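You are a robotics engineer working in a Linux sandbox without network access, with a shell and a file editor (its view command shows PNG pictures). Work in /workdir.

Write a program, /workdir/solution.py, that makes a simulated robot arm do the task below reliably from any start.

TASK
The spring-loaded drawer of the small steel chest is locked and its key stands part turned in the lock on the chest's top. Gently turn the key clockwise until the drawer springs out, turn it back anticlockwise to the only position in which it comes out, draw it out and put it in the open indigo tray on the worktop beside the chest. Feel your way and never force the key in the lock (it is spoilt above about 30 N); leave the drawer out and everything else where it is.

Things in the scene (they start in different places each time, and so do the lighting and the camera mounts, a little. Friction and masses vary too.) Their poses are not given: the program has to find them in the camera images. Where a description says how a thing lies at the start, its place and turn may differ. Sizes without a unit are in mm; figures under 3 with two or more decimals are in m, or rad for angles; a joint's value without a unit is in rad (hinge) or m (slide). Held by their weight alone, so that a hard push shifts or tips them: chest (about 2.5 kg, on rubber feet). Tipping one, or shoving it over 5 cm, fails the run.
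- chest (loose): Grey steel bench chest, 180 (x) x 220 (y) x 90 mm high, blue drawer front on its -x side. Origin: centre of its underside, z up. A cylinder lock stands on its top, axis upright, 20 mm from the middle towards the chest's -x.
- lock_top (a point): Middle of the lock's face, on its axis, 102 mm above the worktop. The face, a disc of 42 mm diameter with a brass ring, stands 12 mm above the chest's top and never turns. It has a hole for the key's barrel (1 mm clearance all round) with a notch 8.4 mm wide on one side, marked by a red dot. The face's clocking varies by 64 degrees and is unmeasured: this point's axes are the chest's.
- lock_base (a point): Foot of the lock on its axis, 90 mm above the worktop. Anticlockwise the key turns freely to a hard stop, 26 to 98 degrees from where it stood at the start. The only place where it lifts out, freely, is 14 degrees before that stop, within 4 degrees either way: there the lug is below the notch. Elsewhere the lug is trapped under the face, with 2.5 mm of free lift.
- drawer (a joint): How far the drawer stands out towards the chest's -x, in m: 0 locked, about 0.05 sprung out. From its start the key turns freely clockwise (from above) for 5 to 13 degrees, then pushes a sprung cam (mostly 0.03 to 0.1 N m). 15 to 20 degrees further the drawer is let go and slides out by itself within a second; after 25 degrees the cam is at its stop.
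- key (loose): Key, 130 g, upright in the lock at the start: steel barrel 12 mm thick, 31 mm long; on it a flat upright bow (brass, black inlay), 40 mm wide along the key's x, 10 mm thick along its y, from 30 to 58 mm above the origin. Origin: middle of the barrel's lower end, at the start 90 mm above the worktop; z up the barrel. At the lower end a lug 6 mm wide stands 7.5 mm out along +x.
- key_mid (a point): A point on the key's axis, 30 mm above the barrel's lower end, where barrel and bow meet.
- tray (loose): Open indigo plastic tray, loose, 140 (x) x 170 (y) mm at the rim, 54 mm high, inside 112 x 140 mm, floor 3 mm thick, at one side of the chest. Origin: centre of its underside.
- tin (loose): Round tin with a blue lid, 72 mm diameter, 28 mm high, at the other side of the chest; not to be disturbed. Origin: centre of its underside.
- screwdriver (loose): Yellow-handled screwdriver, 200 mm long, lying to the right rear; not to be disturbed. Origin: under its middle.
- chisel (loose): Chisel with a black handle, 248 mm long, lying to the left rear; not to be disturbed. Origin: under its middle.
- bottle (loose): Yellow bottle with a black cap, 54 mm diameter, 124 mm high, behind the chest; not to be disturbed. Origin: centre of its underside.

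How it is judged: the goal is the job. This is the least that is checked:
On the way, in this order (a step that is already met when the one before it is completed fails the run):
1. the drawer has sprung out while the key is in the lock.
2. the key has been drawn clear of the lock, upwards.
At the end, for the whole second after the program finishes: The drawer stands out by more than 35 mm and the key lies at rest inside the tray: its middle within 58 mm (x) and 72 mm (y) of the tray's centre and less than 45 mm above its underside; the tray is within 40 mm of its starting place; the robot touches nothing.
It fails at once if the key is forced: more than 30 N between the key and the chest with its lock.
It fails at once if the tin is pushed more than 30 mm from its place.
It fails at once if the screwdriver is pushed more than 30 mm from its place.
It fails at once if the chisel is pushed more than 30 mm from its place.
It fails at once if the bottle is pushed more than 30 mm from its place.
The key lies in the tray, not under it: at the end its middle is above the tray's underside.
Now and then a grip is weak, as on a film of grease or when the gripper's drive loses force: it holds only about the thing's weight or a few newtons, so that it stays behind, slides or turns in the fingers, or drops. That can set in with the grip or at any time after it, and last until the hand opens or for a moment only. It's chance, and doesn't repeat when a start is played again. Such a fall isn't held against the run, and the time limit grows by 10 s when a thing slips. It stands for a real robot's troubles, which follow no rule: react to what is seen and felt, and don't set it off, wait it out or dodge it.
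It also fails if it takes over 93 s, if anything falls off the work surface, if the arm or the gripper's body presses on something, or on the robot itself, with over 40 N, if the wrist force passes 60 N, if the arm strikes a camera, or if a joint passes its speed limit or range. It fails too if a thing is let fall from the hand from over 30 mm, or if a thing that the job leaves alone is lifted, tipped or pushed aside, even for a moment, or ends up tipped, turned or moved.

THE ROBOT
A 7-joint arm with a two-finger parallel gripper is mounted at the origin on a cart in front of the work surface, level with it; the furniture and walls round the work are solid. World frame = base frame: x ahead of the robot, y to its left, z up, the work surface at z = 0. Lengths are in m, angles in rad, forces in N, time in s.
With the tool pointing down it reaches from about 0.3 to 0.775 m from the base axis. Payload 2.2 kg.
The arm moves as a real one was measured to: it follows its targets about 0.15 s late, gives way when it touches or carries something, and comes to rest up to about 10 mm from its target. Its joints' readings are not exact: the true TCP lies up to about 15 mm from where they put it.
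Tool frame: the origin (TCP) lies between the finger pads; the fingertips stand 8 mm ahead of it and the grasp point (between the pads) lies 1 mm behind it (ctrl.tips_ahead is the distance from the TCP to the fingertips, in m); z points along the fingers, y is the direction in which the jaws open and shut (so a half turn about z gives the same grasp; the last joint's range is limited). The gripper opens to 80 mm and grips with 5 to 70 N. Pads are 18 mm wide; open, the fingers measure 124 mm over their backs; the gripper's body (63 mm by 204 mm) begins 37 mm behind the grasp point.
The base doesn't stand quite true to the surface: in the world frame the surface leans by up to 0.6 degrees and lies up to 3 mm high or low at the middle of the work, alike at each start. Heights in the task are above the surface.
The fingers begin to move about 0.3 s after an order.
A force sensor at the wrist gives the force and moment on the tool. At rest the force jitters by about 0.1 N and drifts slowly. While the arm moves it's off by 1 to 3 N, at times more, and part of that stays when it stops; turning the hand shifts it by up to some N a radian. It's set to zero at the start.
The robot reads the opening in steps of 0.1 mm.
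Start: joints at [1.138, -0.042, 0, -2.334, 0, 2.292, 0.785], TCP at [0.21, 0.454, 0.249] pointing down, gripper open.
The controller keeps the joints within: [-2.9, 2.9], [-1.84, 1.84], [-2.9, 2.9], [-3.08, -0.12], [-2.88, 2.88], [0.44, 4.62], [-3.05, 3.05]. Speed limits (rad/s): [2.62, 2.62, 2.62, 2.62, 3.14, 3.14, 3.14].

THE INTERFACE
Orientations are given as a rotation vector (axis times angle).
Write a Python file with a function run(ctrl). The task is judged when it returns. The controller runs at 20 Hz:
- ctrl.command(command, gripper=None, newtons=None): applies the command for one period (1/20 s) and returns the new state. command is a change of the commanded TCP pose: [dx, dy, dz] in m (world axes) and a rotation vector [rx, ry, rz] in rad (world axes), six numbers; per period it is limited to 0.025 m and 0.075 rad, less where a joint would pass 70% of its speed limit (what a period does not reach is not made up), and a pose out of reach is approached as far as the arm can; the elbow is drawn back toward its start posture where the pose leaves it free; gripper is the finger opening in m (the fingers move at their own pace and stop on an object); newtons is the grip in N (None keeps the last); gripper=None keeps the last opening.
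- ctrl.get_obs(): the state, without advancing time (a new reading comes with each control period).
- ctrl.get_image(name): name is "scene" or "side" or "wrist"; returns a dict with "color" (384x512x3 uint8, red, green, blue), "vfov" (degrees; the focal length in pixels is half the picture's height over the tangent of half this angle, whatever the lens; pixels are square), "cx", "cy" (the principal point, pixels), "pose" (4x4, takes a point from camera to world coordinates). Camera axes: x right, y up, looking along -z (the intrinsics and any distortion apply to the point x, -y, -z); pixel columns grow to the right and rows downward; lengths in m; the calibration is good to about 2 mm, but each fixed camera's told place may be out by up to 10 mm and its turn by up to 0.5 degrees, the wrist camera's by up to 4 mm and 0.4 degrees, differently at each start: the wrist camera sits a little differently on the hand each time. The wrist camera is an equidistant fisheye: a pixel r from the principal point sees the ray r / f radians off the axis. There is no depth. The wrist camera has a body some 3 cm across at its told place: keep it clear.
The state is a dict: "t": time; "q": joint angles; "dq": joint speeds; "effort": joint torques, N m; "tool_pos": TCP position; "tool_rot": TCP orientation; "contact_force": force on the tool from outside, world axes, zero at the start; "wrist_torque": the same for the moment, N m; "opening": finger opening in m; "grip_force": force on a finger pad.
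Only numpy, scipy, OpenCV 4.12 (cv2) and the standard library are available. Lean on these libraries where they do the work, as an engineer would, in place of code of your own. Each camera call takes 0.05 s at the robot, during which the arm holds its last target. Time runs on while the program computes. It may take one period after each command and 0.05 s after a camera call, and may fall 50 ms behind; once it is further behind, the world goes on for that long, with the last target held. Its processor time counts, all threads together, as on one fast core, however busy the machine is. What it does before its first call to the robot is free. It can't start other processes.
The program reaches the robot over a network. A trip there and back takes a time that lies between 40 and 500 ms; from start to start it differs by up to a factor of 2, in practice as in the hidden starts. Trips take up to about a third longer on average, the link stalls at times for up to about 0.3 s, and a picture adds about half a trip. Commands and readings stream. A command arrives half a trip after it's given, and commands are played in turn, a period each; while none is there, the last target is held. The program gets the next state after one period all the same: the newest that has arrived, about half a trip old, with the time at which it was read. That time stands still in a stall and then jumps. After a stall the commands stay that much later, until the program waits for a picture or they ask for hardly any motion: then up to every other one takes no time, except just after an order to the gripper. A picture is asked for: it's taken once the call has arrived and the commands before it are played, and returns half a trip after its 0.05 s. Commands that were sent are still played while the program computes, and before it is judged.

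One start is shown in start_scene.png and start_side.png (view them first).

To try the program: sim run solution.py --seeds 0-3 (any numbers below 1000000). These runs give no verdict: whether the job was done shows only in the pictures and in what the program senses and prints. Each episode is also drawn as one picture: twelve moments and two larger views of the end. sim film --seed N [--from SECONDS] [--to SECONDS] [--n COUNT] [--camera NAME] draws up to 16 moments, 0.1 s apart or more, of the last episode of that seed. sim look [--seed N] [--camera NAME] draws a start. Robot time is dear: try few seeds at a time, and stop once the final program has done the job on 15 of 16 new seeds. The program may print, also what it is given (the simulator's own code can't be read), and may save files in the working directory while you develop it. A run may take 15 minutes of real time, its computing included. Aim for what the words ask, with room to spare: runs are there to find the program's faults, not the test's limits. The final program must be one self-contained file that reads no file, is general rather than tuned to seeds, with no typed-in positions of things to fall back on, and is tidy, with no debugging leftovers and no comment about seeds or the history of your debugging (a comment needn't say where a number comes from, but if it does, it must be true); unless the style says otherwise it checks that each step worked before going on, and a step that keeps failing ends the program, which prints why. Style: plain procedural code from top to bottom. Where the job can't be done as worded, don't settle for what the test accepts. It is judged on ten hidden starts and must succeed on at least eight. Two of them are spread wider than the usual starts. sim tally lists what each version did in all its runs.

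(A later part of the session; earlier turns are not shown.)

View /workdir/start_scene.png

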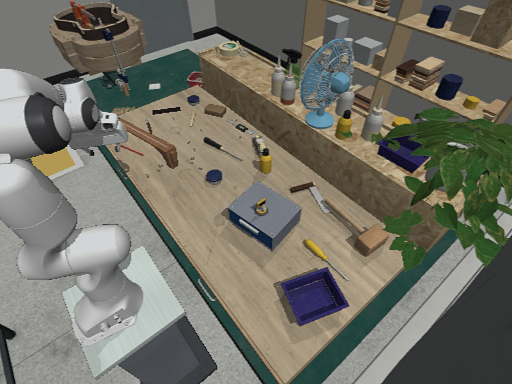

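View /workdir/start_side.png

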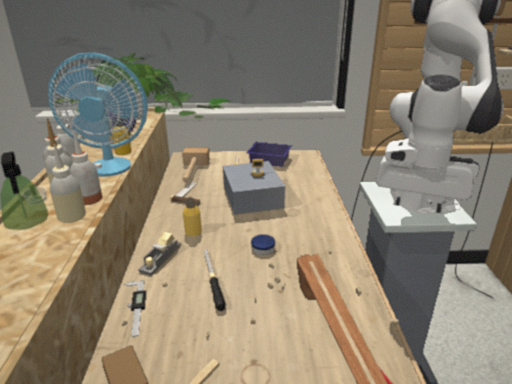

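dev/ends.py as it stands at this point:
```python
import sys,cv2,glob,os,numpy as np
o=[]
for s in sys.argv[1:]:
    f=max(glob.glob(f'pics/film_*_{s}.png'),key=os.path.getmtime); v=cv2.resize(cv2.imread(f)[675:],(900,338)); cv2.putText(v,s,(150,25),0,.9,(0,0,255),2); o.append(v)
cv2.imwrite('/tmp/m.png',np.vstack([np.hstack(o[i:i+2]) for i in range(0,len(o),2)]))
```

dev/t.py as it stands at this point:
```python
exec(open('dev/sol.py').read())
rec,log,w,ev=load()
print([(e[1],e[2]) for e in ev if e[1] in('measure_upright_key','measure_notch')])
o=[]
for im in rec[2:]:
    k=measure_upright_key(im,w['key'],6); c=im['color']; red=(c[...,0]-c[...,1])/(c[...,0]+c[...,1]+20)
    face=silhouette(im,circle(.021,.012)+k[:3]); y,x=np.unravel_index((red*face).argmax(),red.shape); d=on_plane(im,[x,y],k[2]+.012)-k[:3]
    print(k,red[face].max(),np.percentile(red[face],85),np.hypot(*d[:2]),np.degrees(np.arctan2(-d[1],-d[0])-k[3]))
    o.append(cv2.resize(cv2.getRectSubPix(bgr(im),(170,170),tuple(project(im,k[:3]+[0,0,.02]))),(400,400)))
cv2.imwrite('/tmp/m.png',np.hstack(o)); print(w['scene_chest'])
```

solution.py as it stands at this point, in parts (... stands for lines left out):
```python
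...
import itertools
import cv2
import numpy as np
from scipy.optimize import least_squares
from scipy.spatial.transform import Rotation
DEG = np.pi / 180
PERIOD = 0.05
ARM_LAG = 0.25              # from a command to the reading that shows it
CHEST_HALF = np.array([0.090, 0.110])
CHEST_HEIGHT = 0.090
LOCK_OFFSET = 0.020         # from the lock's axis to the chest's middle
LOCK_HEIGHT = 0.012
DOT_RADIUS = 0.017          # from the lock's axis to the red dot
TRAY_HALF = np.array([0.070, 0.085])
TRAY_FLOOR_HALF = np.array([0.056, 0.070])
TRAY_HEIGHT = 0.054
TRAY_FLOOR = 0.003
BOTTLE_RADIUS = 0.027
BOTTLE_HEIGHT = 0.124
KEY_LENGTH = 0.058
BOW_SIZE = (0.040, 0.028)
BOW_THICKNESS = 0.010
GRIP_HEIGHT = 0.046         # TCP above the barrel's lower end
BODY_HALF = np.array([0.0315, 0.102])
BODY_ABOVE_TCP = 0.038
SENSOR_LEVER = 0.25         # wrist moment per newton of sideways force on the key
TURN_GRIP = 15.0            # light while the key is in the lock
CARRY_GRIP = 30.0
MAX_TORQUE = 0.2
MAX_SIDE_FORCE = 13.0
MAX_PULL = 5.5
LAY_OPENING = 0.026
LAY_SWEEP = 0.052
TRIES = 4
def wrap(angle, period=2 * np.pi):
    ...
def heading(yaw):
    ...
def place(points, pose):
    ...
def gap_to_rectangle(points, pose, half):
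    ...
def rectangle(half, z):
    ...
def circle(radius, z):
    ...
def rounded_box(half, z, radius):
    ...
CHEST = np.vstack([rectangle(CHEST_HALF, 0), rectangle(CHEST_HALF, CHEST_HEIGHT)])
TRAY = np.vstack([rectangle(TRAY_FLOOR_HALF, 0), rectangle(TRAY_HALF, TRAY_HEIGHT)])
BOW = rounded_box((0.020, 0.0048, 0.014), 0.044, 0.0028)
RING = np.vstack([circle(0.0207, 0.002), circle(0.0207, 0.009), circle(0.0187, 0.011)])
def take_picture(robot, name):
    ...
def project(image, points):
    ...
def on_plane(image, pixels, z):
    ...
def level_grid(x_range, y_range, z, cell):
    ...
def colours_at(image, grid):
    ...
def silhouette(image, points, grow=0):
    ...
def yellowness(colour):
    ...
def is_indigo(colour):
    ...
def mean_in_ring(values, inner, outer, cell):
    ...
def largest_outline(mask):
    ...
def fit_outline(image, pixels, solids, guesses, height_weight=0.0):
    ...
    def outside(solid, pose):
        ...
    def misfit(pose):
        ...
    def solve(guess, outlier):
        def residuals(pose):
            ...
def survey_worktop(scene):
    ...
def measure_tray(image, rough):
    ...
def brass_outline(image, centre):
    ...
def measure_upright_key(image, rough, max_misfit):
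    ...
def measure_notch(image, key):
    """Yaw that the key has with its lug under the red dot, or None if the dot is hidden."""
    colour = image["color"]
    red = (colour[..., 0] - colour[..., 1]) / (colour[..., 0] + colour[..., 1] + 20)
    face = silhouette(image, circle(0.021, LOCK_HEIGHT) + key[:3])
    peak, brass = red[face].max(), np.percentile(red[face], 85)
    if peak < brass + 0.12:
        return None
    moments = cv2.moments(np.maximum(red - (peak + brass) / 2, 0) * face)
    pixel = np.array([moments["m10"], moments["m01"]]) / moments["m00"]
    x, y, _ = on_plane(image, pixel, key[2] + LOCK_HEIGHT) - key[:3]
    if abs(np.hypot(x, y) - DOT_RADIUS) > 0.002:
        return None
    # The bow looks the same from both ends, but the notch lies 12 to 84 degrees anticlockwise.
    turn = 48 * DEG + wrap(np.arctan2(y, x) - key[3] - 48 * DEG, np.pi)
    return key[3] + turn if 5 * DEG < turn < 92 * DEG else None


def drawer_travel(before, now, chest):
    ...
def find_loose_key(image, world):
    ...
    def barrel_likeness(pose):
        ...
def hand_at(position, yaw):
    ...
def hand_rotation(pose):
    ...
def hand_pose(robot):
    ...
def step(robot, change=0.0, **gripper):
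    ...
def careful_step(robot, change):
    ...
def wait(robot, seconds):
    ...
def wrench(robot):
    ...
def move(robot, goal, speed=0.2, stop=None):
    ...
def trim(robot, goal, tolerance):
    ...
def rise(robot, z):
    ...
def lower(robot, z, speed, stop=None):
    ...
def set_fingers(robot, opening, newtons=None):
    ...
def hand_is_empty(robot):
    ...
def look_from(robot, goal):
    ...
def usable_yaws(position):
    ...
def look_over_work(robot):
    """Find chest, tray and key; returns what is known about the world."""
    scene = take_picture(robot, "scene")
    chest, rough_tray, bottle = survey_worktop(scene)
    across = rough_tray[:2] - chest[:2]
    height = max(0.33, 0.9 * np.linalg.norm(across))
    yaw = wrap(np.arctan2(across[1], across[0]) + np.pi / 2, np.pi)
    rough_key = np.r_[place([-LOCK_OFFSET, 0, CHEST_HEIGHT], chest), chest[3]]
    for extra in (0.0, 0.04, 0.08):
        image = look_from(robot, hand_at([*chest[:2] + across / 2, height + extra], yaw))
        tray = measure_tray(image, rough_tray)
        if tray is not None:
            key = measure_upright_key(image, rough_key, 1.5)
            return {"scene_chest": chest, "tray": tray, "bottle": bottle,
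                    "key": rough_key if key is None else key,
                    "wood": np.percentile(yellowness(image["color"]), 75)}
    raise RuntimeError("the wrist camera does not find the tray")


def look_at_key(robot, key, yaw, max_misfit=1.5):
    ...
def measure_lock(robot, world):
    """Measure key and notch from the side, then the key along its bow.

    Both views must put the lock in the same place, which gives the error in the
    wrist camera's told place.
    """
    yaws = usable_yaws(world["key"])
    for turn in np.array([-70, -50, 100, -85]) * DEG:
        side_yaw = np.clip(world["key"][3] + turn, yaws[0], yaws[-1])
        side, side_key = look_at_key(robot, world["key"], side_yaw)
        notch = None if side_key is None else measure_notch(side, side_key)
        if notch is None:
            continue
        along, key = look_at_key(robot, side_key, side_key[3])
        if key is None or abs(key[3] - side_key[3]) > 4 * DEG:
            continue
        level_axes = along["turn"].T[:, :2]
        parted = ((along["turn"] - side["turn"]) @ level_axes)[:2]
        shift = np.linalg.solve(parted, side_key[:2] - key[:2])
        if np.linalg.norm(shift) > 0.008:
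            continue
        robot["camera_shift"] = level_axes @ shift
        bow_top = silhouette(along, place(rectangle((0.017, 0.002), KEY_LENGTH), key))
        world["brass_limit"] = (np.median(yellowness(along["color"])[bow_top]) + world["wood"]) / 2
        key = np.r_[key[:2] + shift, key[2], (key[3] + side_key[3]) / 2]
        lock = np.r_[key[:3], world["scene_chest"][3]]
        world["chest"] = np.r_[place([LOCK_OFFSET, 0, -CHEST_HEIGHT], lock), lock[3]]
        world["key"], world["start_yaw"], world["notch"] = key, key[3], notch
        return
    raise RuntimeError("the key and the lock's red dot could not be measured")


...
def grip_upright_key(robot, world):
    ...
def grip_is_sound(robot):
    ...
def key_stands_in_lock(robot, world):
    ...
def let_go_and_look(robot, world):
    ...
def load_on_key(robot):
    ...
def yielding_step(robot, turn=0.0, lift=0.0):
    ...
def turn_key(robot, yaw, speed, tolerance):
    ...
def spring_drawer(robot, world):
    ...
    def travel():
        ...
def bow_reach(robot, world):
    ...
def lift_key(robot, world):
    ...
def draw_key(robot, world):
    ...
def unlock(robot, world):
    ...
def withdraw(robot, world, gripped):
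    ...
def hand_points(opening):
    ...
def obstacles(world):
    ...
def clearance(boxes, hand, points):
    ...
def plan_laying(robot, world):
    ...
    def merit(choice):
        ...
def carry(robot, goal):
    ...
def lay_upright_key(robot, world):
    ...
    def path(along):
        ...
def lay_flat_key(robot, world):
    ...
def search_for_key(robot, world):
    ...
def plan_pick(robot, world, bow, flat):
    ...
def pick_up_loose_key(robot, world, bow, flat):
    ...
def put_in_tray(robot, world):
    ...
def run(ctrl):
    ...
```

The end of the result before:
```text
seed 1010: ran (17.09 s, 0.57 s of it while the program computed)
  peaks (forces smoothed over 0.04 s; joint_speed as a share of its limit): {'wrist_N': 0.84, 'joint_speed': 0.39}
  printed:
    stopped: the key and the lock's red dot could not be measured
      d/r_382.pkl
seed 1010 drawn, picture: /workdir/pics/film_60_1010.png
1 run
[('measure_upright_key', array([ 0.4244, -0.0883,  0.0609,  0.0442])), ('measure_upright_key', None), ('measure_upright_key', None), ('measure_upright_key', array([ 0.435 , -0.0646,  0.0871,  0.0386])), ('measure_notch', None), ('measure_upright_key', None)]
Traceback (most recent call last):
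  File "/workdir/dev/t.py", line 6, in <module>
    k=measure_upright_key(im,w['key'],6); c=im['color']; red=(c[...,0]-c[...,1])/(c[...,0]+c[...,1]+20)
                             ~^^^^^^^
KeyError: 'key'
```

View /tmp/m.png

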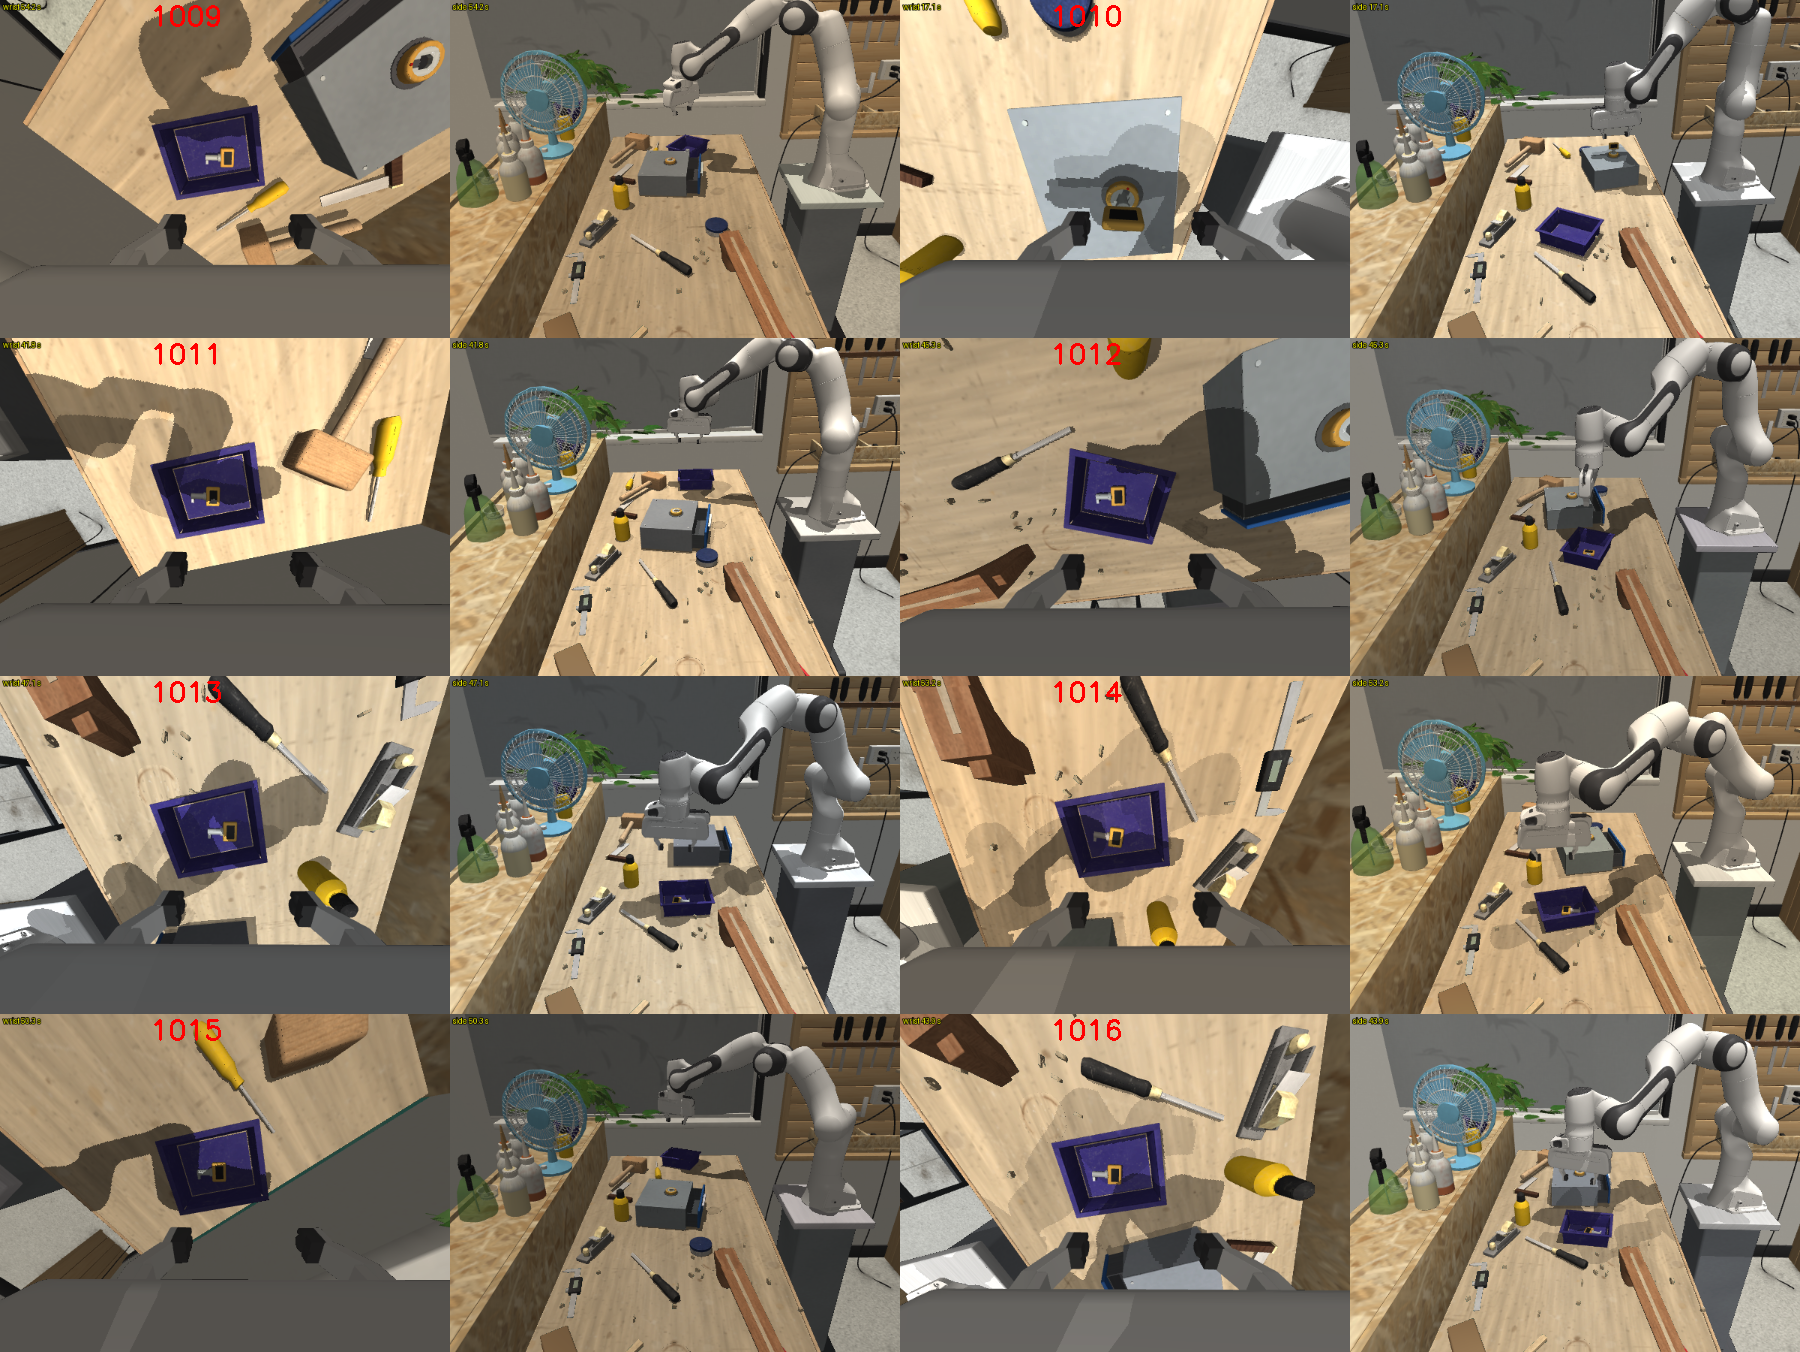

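```bash
cd /workdir; python3 - <<'E'
s=open('solution.py').read()
def rep(a,b):
    global s
    assert s.count(a)==1,(a,s.count(a)); s=s.replace(a,b)
rep('''            key = measure_upright_key(image, rough_key, 1.5)
            return {"scene_chest": chest, "tray": tray, "bottle": bottle,
                    "key": rough_key if key is None else key,
''','''            key = measure_upright_key(image, rough_key, 2.0)
            if key is None:
                key = rough_key
            # From this far the key's direction is good, but its distance is not.
            key[:3] = on_plane(image, project(image, key[:3]), CHEST_HEIGHT)
            return {"scene_chest": chest, "tray": tray, "bottle": bottle, "key": key,
''')
rep('''        notch = None if side_key is None else measure_notch(side, side_key)
        if notch is None:
''','''        if side_key is None:
            continue
        world["key"] = side_key
        notch = measure_notch(side, side_key)
        if notch is None:
''')
rep("np.array([-70, -50, 100, -85]) * DEG","np.array([-70, -50, -85, 100, -70]) * DEG")
rep("5 * DEG < turn < 92 * DEG","0 < turn < 115 * DEG")
open('solution.py','w').write(s)
E
cat > dev/t.py <<'E'
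exec(open('dev/sol.py').read())
import solution as S, glob
_f=S.fit_outline; M=[]
def f(*a,**k):
    r=_f(*a,**k); M.append(np.percentile(r[1],80)); return r
S.fit_outline=f
rec,log,w,ev=load(382)
o=[]; rk=np.array([.435,-.066,.09,.04])
for im in rec[2:]:
    k=measure_upright_key(im,rk,1.5); print(k,M[-1],None if k is None else measure_notch(im,k))
    o.append(cv2.resize(cv2.getRectSubPix(bgr(im),(200,200),tuple(project(im,rk[:3]+[0,0,.02]))),(400,400)))
cv2.imwrite('/tmp/m.png',np.hstack(o))
for fn in sorted(glob.glob('d/r_*.pkl')):
    i=fn[4:-4]; rec,log,w,ev=load(i)
    c,t,b=survey_worktop(rec[0]); r=np.r_[place([-LOCK_OFFSET, 0, CHEST_HEIGHT], c), c[3]]
    k=measure_upright_key(rec[1],r,2.); m1=M[-1]; z=None if k is None else k[2]
    if k is None: k=r
    k[:3]=on_plane(rec[1],project(rec[1],k[:3]),CHEST_HEIGHT)
    s=measure_upright_key(rec[2],k,1.5); m2=M[-1]; a=measure_upright_key(rec[3],k if s is None else s,1.5)
    im=rec[2]; cc=im['color']; red=(cc[...,0]-cc[...,1])/(cc[...,0]+cc[...,1]+20); face=silhouette(im,circle(.021,.012)+s[:3])
    print(i,'z %s'%(z and round(z,3)),'misfits %.2f %.2f %.2f'%(m1,m2,M[-1]),'err',((k-s)[:3]*1e3).round(),'scene err',((r-s)[:2]*1e3).round(),'dyaw %.1f'%np.degrees(a[3]-s[3]),'dot contrast %.2f'%(red[face].max()-np.percentile(red[face],85)))
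E
python3 dev/t.py
```

View /tmp/m.png

```text
[ 0.432  -0.0648  0.0886  0.0538] 0.9470199860090776 1.315950004663743
[ 0.4323 -0.0654  0.0889  0.0391] 0.8207329763229128 1.313907406869352
[ 0.435  -0.0647  0.0868  0.0414] 0.6785036662259906 None
[ 0.4317 -0.0649  0.0884  0.0511] 0.9635101420110852 1.3224972926734944
0 z 0.078 misfits 0.94 0.59 0.51 err [-1. -8. -3.] scene err [-6.  3.] dyaw 0.6 dot contrast 0.30
1 z 0.073 misfits 1.08 0.80 0.56 err [ 4. -5.  1.] scene err [-10.  11.] dyaw 0.3 dot contrast 0.50
1005 z 0.1 misfits 0.78 0.62 0.43 err [ 4. -9. -8.] scene err [2. 5.] dyaw 2.0 dot contrast 0.50
2 z 0.091 misfits 0.36 0.60 0.53 err [-5. -3. -0.] scene err [-0. 13.] dyaw 1.4 dot contrast 0.62
2133 z 0.088 misfits 0.58 0.59 0.56 err [ 0.  0. -6.] scene err [-4.  6.] dyaw 0.6 dot contrast 0.58
2327 z 0.095 misfits 0.66 0.70 0.58 err [ 0. -8. -5.] scene err [-4. 10.] dyaw 0.4 dot contrast 0.58
2528 z 0.081 misfits 0.46 0.43 0.75 err [ 0. -5. -2.] scene err [-5. 14.] dyaw 0.1 dot contrast 0.34
3 z 0.074 misfits 0.97 0.80 0.68 err [ 4. -5.  1.] scene err [-10.  11.] dyaw 1.0 dot contrast 0.48
3006 z 0.086 misfits 0.41 0.69 0.54 err [ 1. -2. -3.] scene err [ 3. 17.] dyaw -0.0 dot contrast 0.64
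3187 z 0.081 misfits 0.89 0.64 0.46 err [ 5. -4. -1.] scene err [-5. 10.] dyaw 1.4 dot contrast 0.55
3366 z 0.091 misfits 0.37 0.57 0.55 err [-6. -3. -3.] scene err [-12.  -4.] dyaw 1.2 dot contrast 0.65
3560 z 0.089 misfits 0.53 0.60 0.58 err [-2. -4. -6.] scene err [-6. 19.] dyaw -0.2 dot contrast 0.27
3579 z 0.088 misfits 0.51 0.82 0.61 err [-5.  1. -2.] scene err [-8.  4.] dyaw 0.8 dot contrast 0.52
382 z 0.061 misfits 0.89 0.92 0.82 err [ 5. -8.  1.] scene err [-7.  5.] dyaw -0.8 dot contrast 0.58
4 z 0.083 misfits 0.33 0.52 0.57 err [ -1. -14.  -1.] scene err [-14.  -2.] dyaw 0.9 dot contrast 0.63
4056 z 0.083 misfits 0.81 0.60 0.52 err [-0. -5. -4.] scene err [-9. 11.] dyaw 0.9 dot contrast 0.57
4528 z 0.092 misfits 0.51 0.76 0.48 err [-2. -3. -5.] scene err [-4. 10.] dyaw 2.0 dot contrast 0.51
4766 z None misfits 6.03 0.50 0.48 err [-13.  11.  -5.] scene err [-13.  11.] dyaw 0.1 dot contrast 0.54
5 z 0.089 misfits 0.75 0.66 0.60 err [ 0. -6. -4.] scene err [3. 4.] dyaw 0.8 dot contrast 0.59
5076 z 0.077 misfits 0.66 0.62 0.62 err [ 3.  2. -1.] scene err [-15.   9.] dyaw 0.9 dot contrast 0.57
5203 z 0.088 misfits 0.42 0.46 0.62 err [-0.  0. -6.] scene err [-2. 18.] dyaw -0.6 dot contrast 0.56
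5273 z 0.083 misfits 0.61 0.63 0.65 err [ 1. -7. -5.] scene err [ 3. 15.] dyaw 0.2 dot contrast 0.64
5539 z 0.094 misfits 0.48 0.41 0.43 err [ 1. -3. -8.] scene err [-3. 11.] dyaw -0.0 dot contrast 0.41
6 z 0.086 misfits 0.31 0.70 0.63 err [-2. -6. -2.] scene err [-14.   3.] dyaw 0.6 dot contrast 0.60
6161 z 0.097 misfits 0.77 0.66 0.61 err [ 2. -6. -4.] scene err [1. 3.] dyaw 1.5 dot contrast 0.47
6508 z 0.093 misfits 0.24 0.46 0.43 err [-2. -2. -6.] scene err [-6.  8.] dyaw 1.2 dot contrast 0.49
7 z 0.084 misfits 0.83 0.64 0.44 err [-1. -5. -5.] scene err [-19.  12.] dyaw 0.4 dot contrast 0.55
8272 z 0.089 misfits 0.46 0.90 0.61 err [-2. -9. -3.] scene err [-8. 14.] dyaw -0.1 dot contrast 0.58
8498 z 0.087 misfits 0.52 0.73 0.59 err [-5.  1. -2.] scene err [-8.  4.] dyaw 0.6 dot contrast 0.52
9462 z 0.1 misfits 0.92 0.61 0.41 err [ 4. -9. -8.] scene err [2. 5.] dyaw 2.0 dot contrast 0.50
9862 z 0.082 misfits 0.42 0.61 0.66 err [-5. -8. -4.] scene err [-1.  9.] dyaw 0.7 dot contrast 0.41
```

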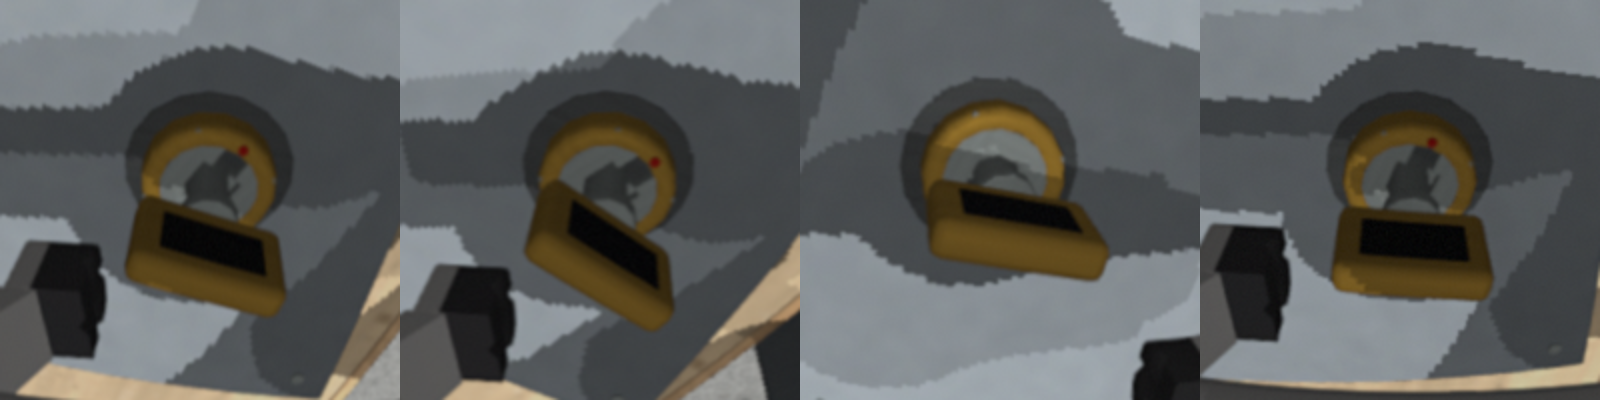

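```bash
cd /workdir; sed -i 's/0 < turn < 115 \* DEG/0 < turn < 100 * DEG/' solution.py; sim run solution.py --seeds 1010,2001-2007 | grep -v -e drawn -e printed; python3 dev/ends.py 1010 $(seq 2001 2007)
```

View /tmp/m.png

```text
seed 1010: ran (45.62 s, 0.22 s of it while the program computed)
  peaks (forces smoothed over 0.04 s; joint_speed as a share of its limit): {'wrist_N': 10.07, 'joint_speed': 0.34}
    the drawer is out
    the key is out of the lock
    done: the key lies in the tray
seed 2001: ran (43.92 s, 0.29 s of it while the program computed)
  peaks (forces smoothed over 0.04 s; joint_speed as a share of its limit): {'wrist_N': 6.6, 'joint_speed': 0.43}
    the drawer is out
    the key is out of the lock
    done: the key lies in the tray
seed 2002: ran (46.28 s, 0.35 s of it while the program computed)
  peaks (forces smoothed over 0.04 s; joint_speed as a share of its limit): {'wrist_N': 6.21, 'joint_speed': 0.33}
    the drawer is out
    the key is out of the lock
    done: the key lies in the tray
seed 2003: ran (47.26 s, 0.33 s of it while the program computed)
  peaks (forces smoothed over 0.04 s; joint_speed as a share of its limit): {'wrist_N': 6.03, 'joint_speed': 0.43}
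    the drawer is out
    the key is out of the lock
    done: the key lies in the tray
seed 2004: ran (43.22 s, 0.19 s of it while the program computed)
  peaks (forces smoothed over 0.04 s; joint_speed as a share of its limit): {'wrist_N': 7.08, 'joint_speed': 0.4}
    the drawer is out
    the key is out of the lock
    done: the key lies in the tray
seed 2005: ran (37.78 s, 0.24 s of it while the program computed)
  peaks (forces smoothed over 0.04 s; joint_speed as a share of its limit): {'wrist_N': 8.48, 'joint_speed': 0.34}
    the drawer is out
    the key is out of the lock
    done: the key lies in the tray
seed 2006: ran (44.49 s, 0.27 s of it while the program computed)
  peaks (forces smoothed over 0.04 s; joint_speed as a share of its limit): {'wrist_N': 6.24, 'joint_speed': 0.43}
    the drawer is out
    the key is out of the lock
    done: the key lies in the tray
seed 2007: ran (42.67 s, 0.39 s of it while the program computed)
  peaks (forces smoothed over 0.04 s; joint_speed as a share of its limit): {'wrist_N': 13.19, 'joint_speed': 0.32}
    the drawer is out
    the key is out of the lock
    done: the key lies in the tray
8 run
```

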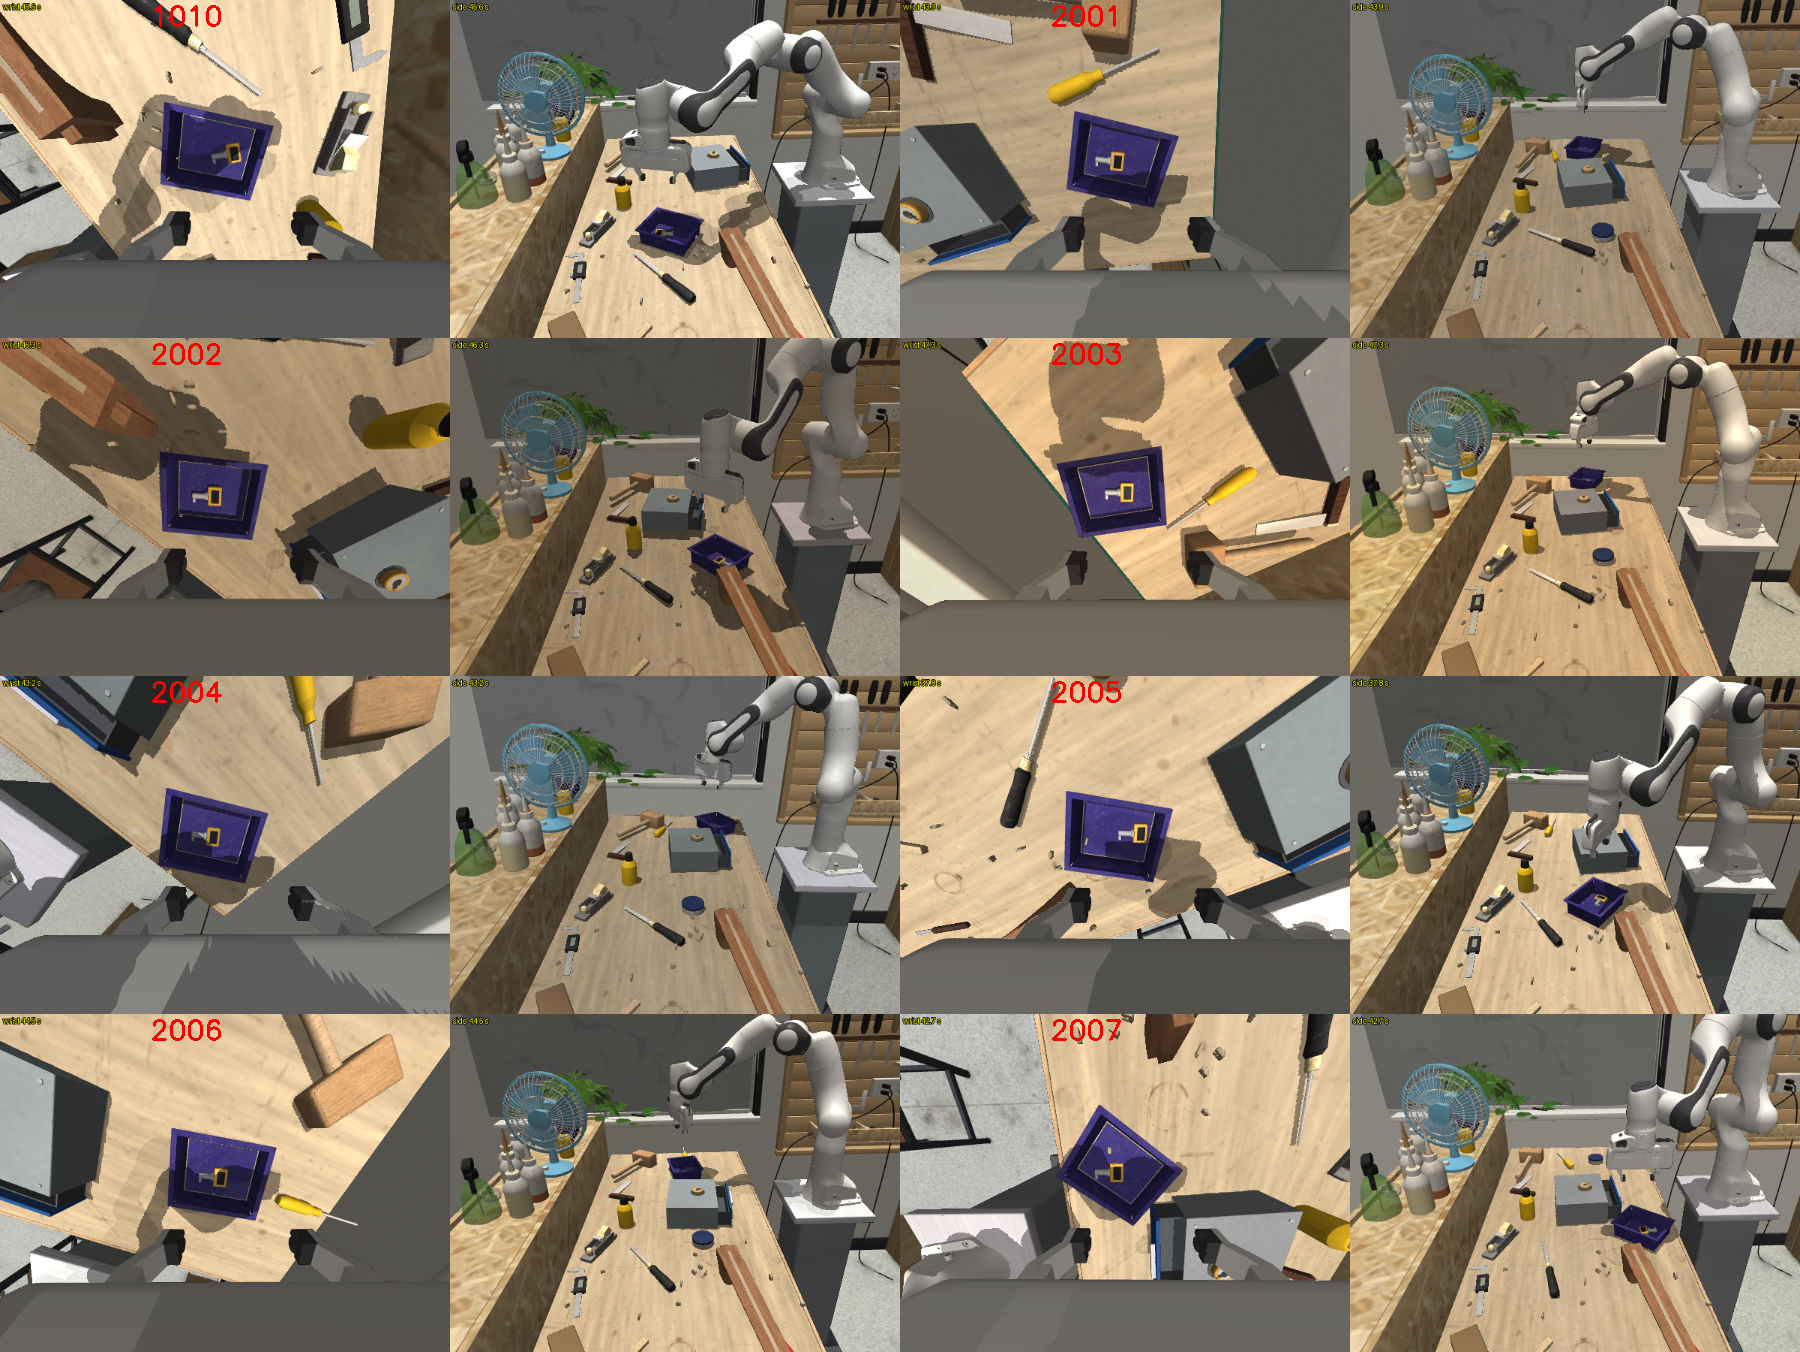

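```bash
cd /workdir; f=$(sim film --seed 2007 --from 30 --to 40 --n 16 --camera wrist | awk '{print $2}'); cp $f /tmp/w.png; sim run solution.py --seeds 2008-2016 | grep -v -e drawn -e printed; python3 dev/ends.py $(seq 2008 2016) 2007
```

View /tmp/w.png

View /tmp/m.png

```text
seed 2008: ran (39.41 s, 0.3 s of it while the program computed)
  peaks (forces smoothed over 0.04 s; joint_speed as a share of its limit): {'wrist_N': 7.58, 'joint_speed': 0.41}
    the drawer is out
    the key is out of the lock
    done: the key lies in the tray
seed 2009: ran (42.98 s, 0.35 s of it while the program computed)
  peaks (forces smoothed over 0.04 s; joint_speed as a share of its limit): {'wrist_N': 7.8, 'joint_speed': 0.37}
    the drawer is out
    the key is out of the lock
    done: the key lies in the tray
seed 2010: ran (46.38 s, 0.18 s of it while the program computed)
  peaks (forces smoothed over 0.04 s; joint_speed as a share of its limit): {'wrist_N': 7.14, 'joint_speed': 0.42}
    the drawer is out
    the key is out of the lock
    done: the key lies in the tray
seed 2011: ran (42.46 s, 0.29 s of it while the program computed)
  peaks (forces smoothed over 0.04 s; joint_speed as a share of its limit): {'wrist_N': 5.44, 'joint_speed': 0.33}
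    the drawer is out
    the key is out of the lock
    done: the key lies in the tray
seed 2012: ran (43.49 s, 0.28 s of it while the program computed)
  peaks (forces smoothed over 0.04 s; joint_speed as a share of its limit): {'wrist_N': 6.36, 'joint_speed': 0.4}
    the drawer is out
    the key is out of the lock
    done: the key lies in the tray
seed 2013: ran (46.4 s, 0.36 s of it while the program computed)
  peaks (forces smoothed over 0.04 s; joint_speed as a share of its limit): {'wrist_N': 4.56, 'joint_speed': 0.33}
    the drawer is out
    the key is out of the lock
    done: the key lies in the tray
seed 2014: ran (46.57 s, 0.28 s of it while the program computed)
  peaks (forces smoothed over 0.04 s; joint_speed as a share of its limit): {'wrist_N': 6.79, 'joint_speed': 0.32}
    the drawer is out
    the key is out of the lock
    done: the key lies in the tray
seed 2015: ran (40.66 s, 0.3 s of it while the program computed)
  peaks (forces smoothed over 0.04 s; joint_speed as a share of its limit): {'wrist_N': 5.65, 'joint_speed': 0.4}
    the drawer is out
    the key is out of the lock
    done: the key lies in the tray
seed 2016: ran (57.67 s, 0.31 s of it while the program computed)
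  peaks (forces smoothed over 0.04 s; joint_speed as a share of its limit): {'wrist_N': 8.56, 'joint_speed': 0.32}
    the drawer is out
    the key has not come with the hand: looking for it
    the key is out of the lock
    done: the key lies in the tray
9 run
```

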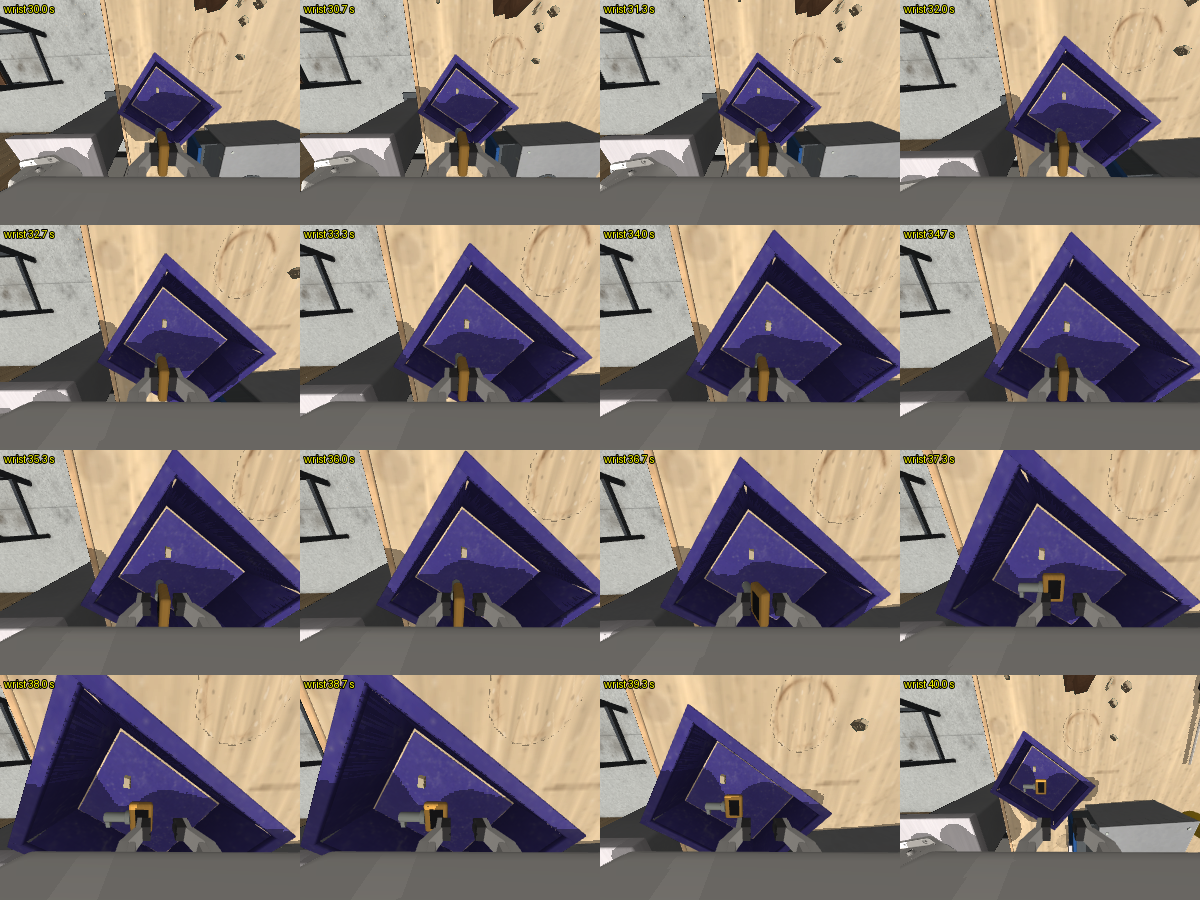

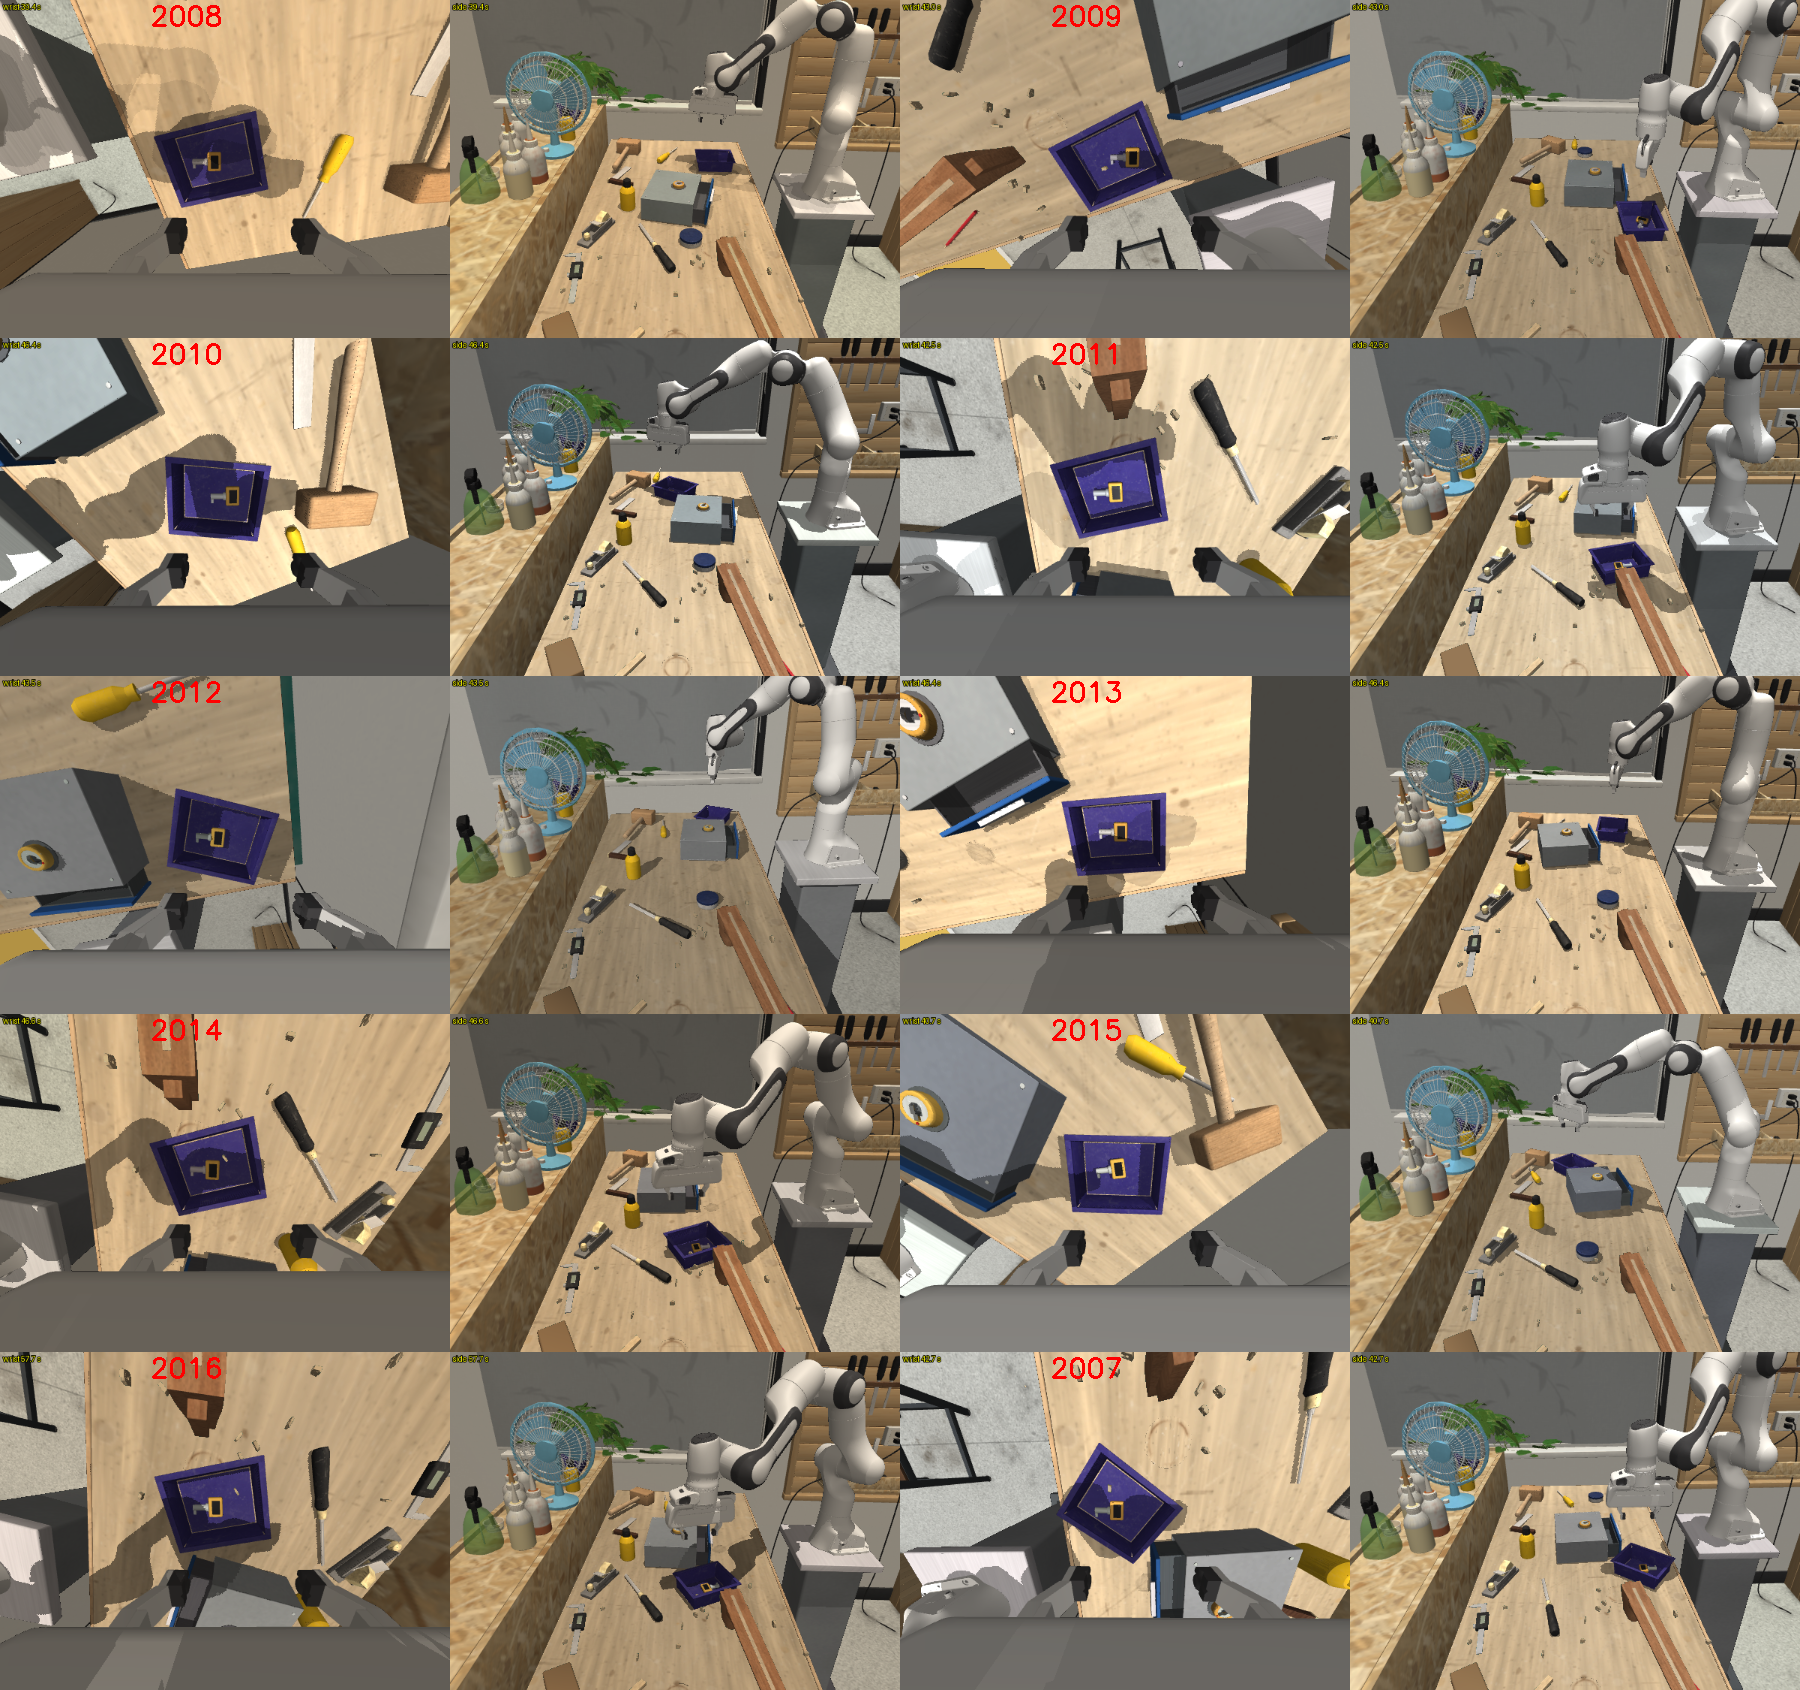

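```bash
cd /workdir; grep -nE 'seed|debug|open\(|pickle|TODO' solution.py; grep -n '^import\|^from' solution.py; for c in $(grep -oE '^[A-Z_]+ =' solution.py | tr -d ' ='); do [ $(grep -c "\b$c\b" solution.py) -lt 2 ] && echo unused $c; done; wc -l solution.py; sim tally | tail -15
```

```text
6:import itertools
8:import cv2
9:import numpy as np
10:from scipy.optimize import least_squares
11:from scipy.spatial.transform import Rotation
916 solution.py
version 1, dev/probe.py: 1 runs, on seeds 0; peak wrist force 1 N, highest fall 0 mm, largest shift of a thing to be left alone 2 mm
version 2, dev/p0.py: 8 runs, on seeds 0-7; peak wrist force 0 N, highest fall 0 mm, largest shift of a thing to be left alone 2 mm
version 3, dev/p1.py: 3 runs, on seeds 1,4,11; peak wrist force 3 N, highest fall 0 mm, largest shift of a thing to be left alone 2 mm
version 4, dev/p2.py: 1 runs, on seeds 1; peak wrist force 5 N, highest fall 0 mm, largest shift of a thing to be left alone 2 mm
version 5, dev/harness.py: 8 runs, on seeds 1,4,8,10-11,19,22; peak wrist force 7 N, highest fall 1 mm, largest shift of a thing to be left alone 3 mm
version 6, dev/drop.py: 10 runs, on seeds 0,2-3,5,15-16,18,20; peak wrist force 12 N, highest fall 94 mm, largest shift of a thing to be left alone 24 mm
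version 7, dev/wrong.py: 2 runs, on seeds 7,9; peak wrist force 9 N, highest fall 0 mm, largest shift of a thing to be left alone 2 mm
version 8, dev/slip.py: 2 runs, on seeds 12-13; peak wrist force 8 N, highest fall 0 mm, largest shift of a thing to be left alone 2 mm
version 9, dev/harness.py: 9 runs, on seeds 6,14,17,21,23-26,1010; peak wrist force 8 N, highest fall 0 mm, largest shift of a thing to be left alone 2 mm
version 10, solution.py: 16 runs, on seeds 1001-1016; peak wrist force 8 N, highest fall 0 mm, largest shift of a thing to be left alone 2 mm
version 11, solution.py as it stands: 17 runs, on seeds 1010,2001-2016; peak wrist force 13 N, highest fall 2 mm, largest shift of a thing to be left alone 2 mm
```

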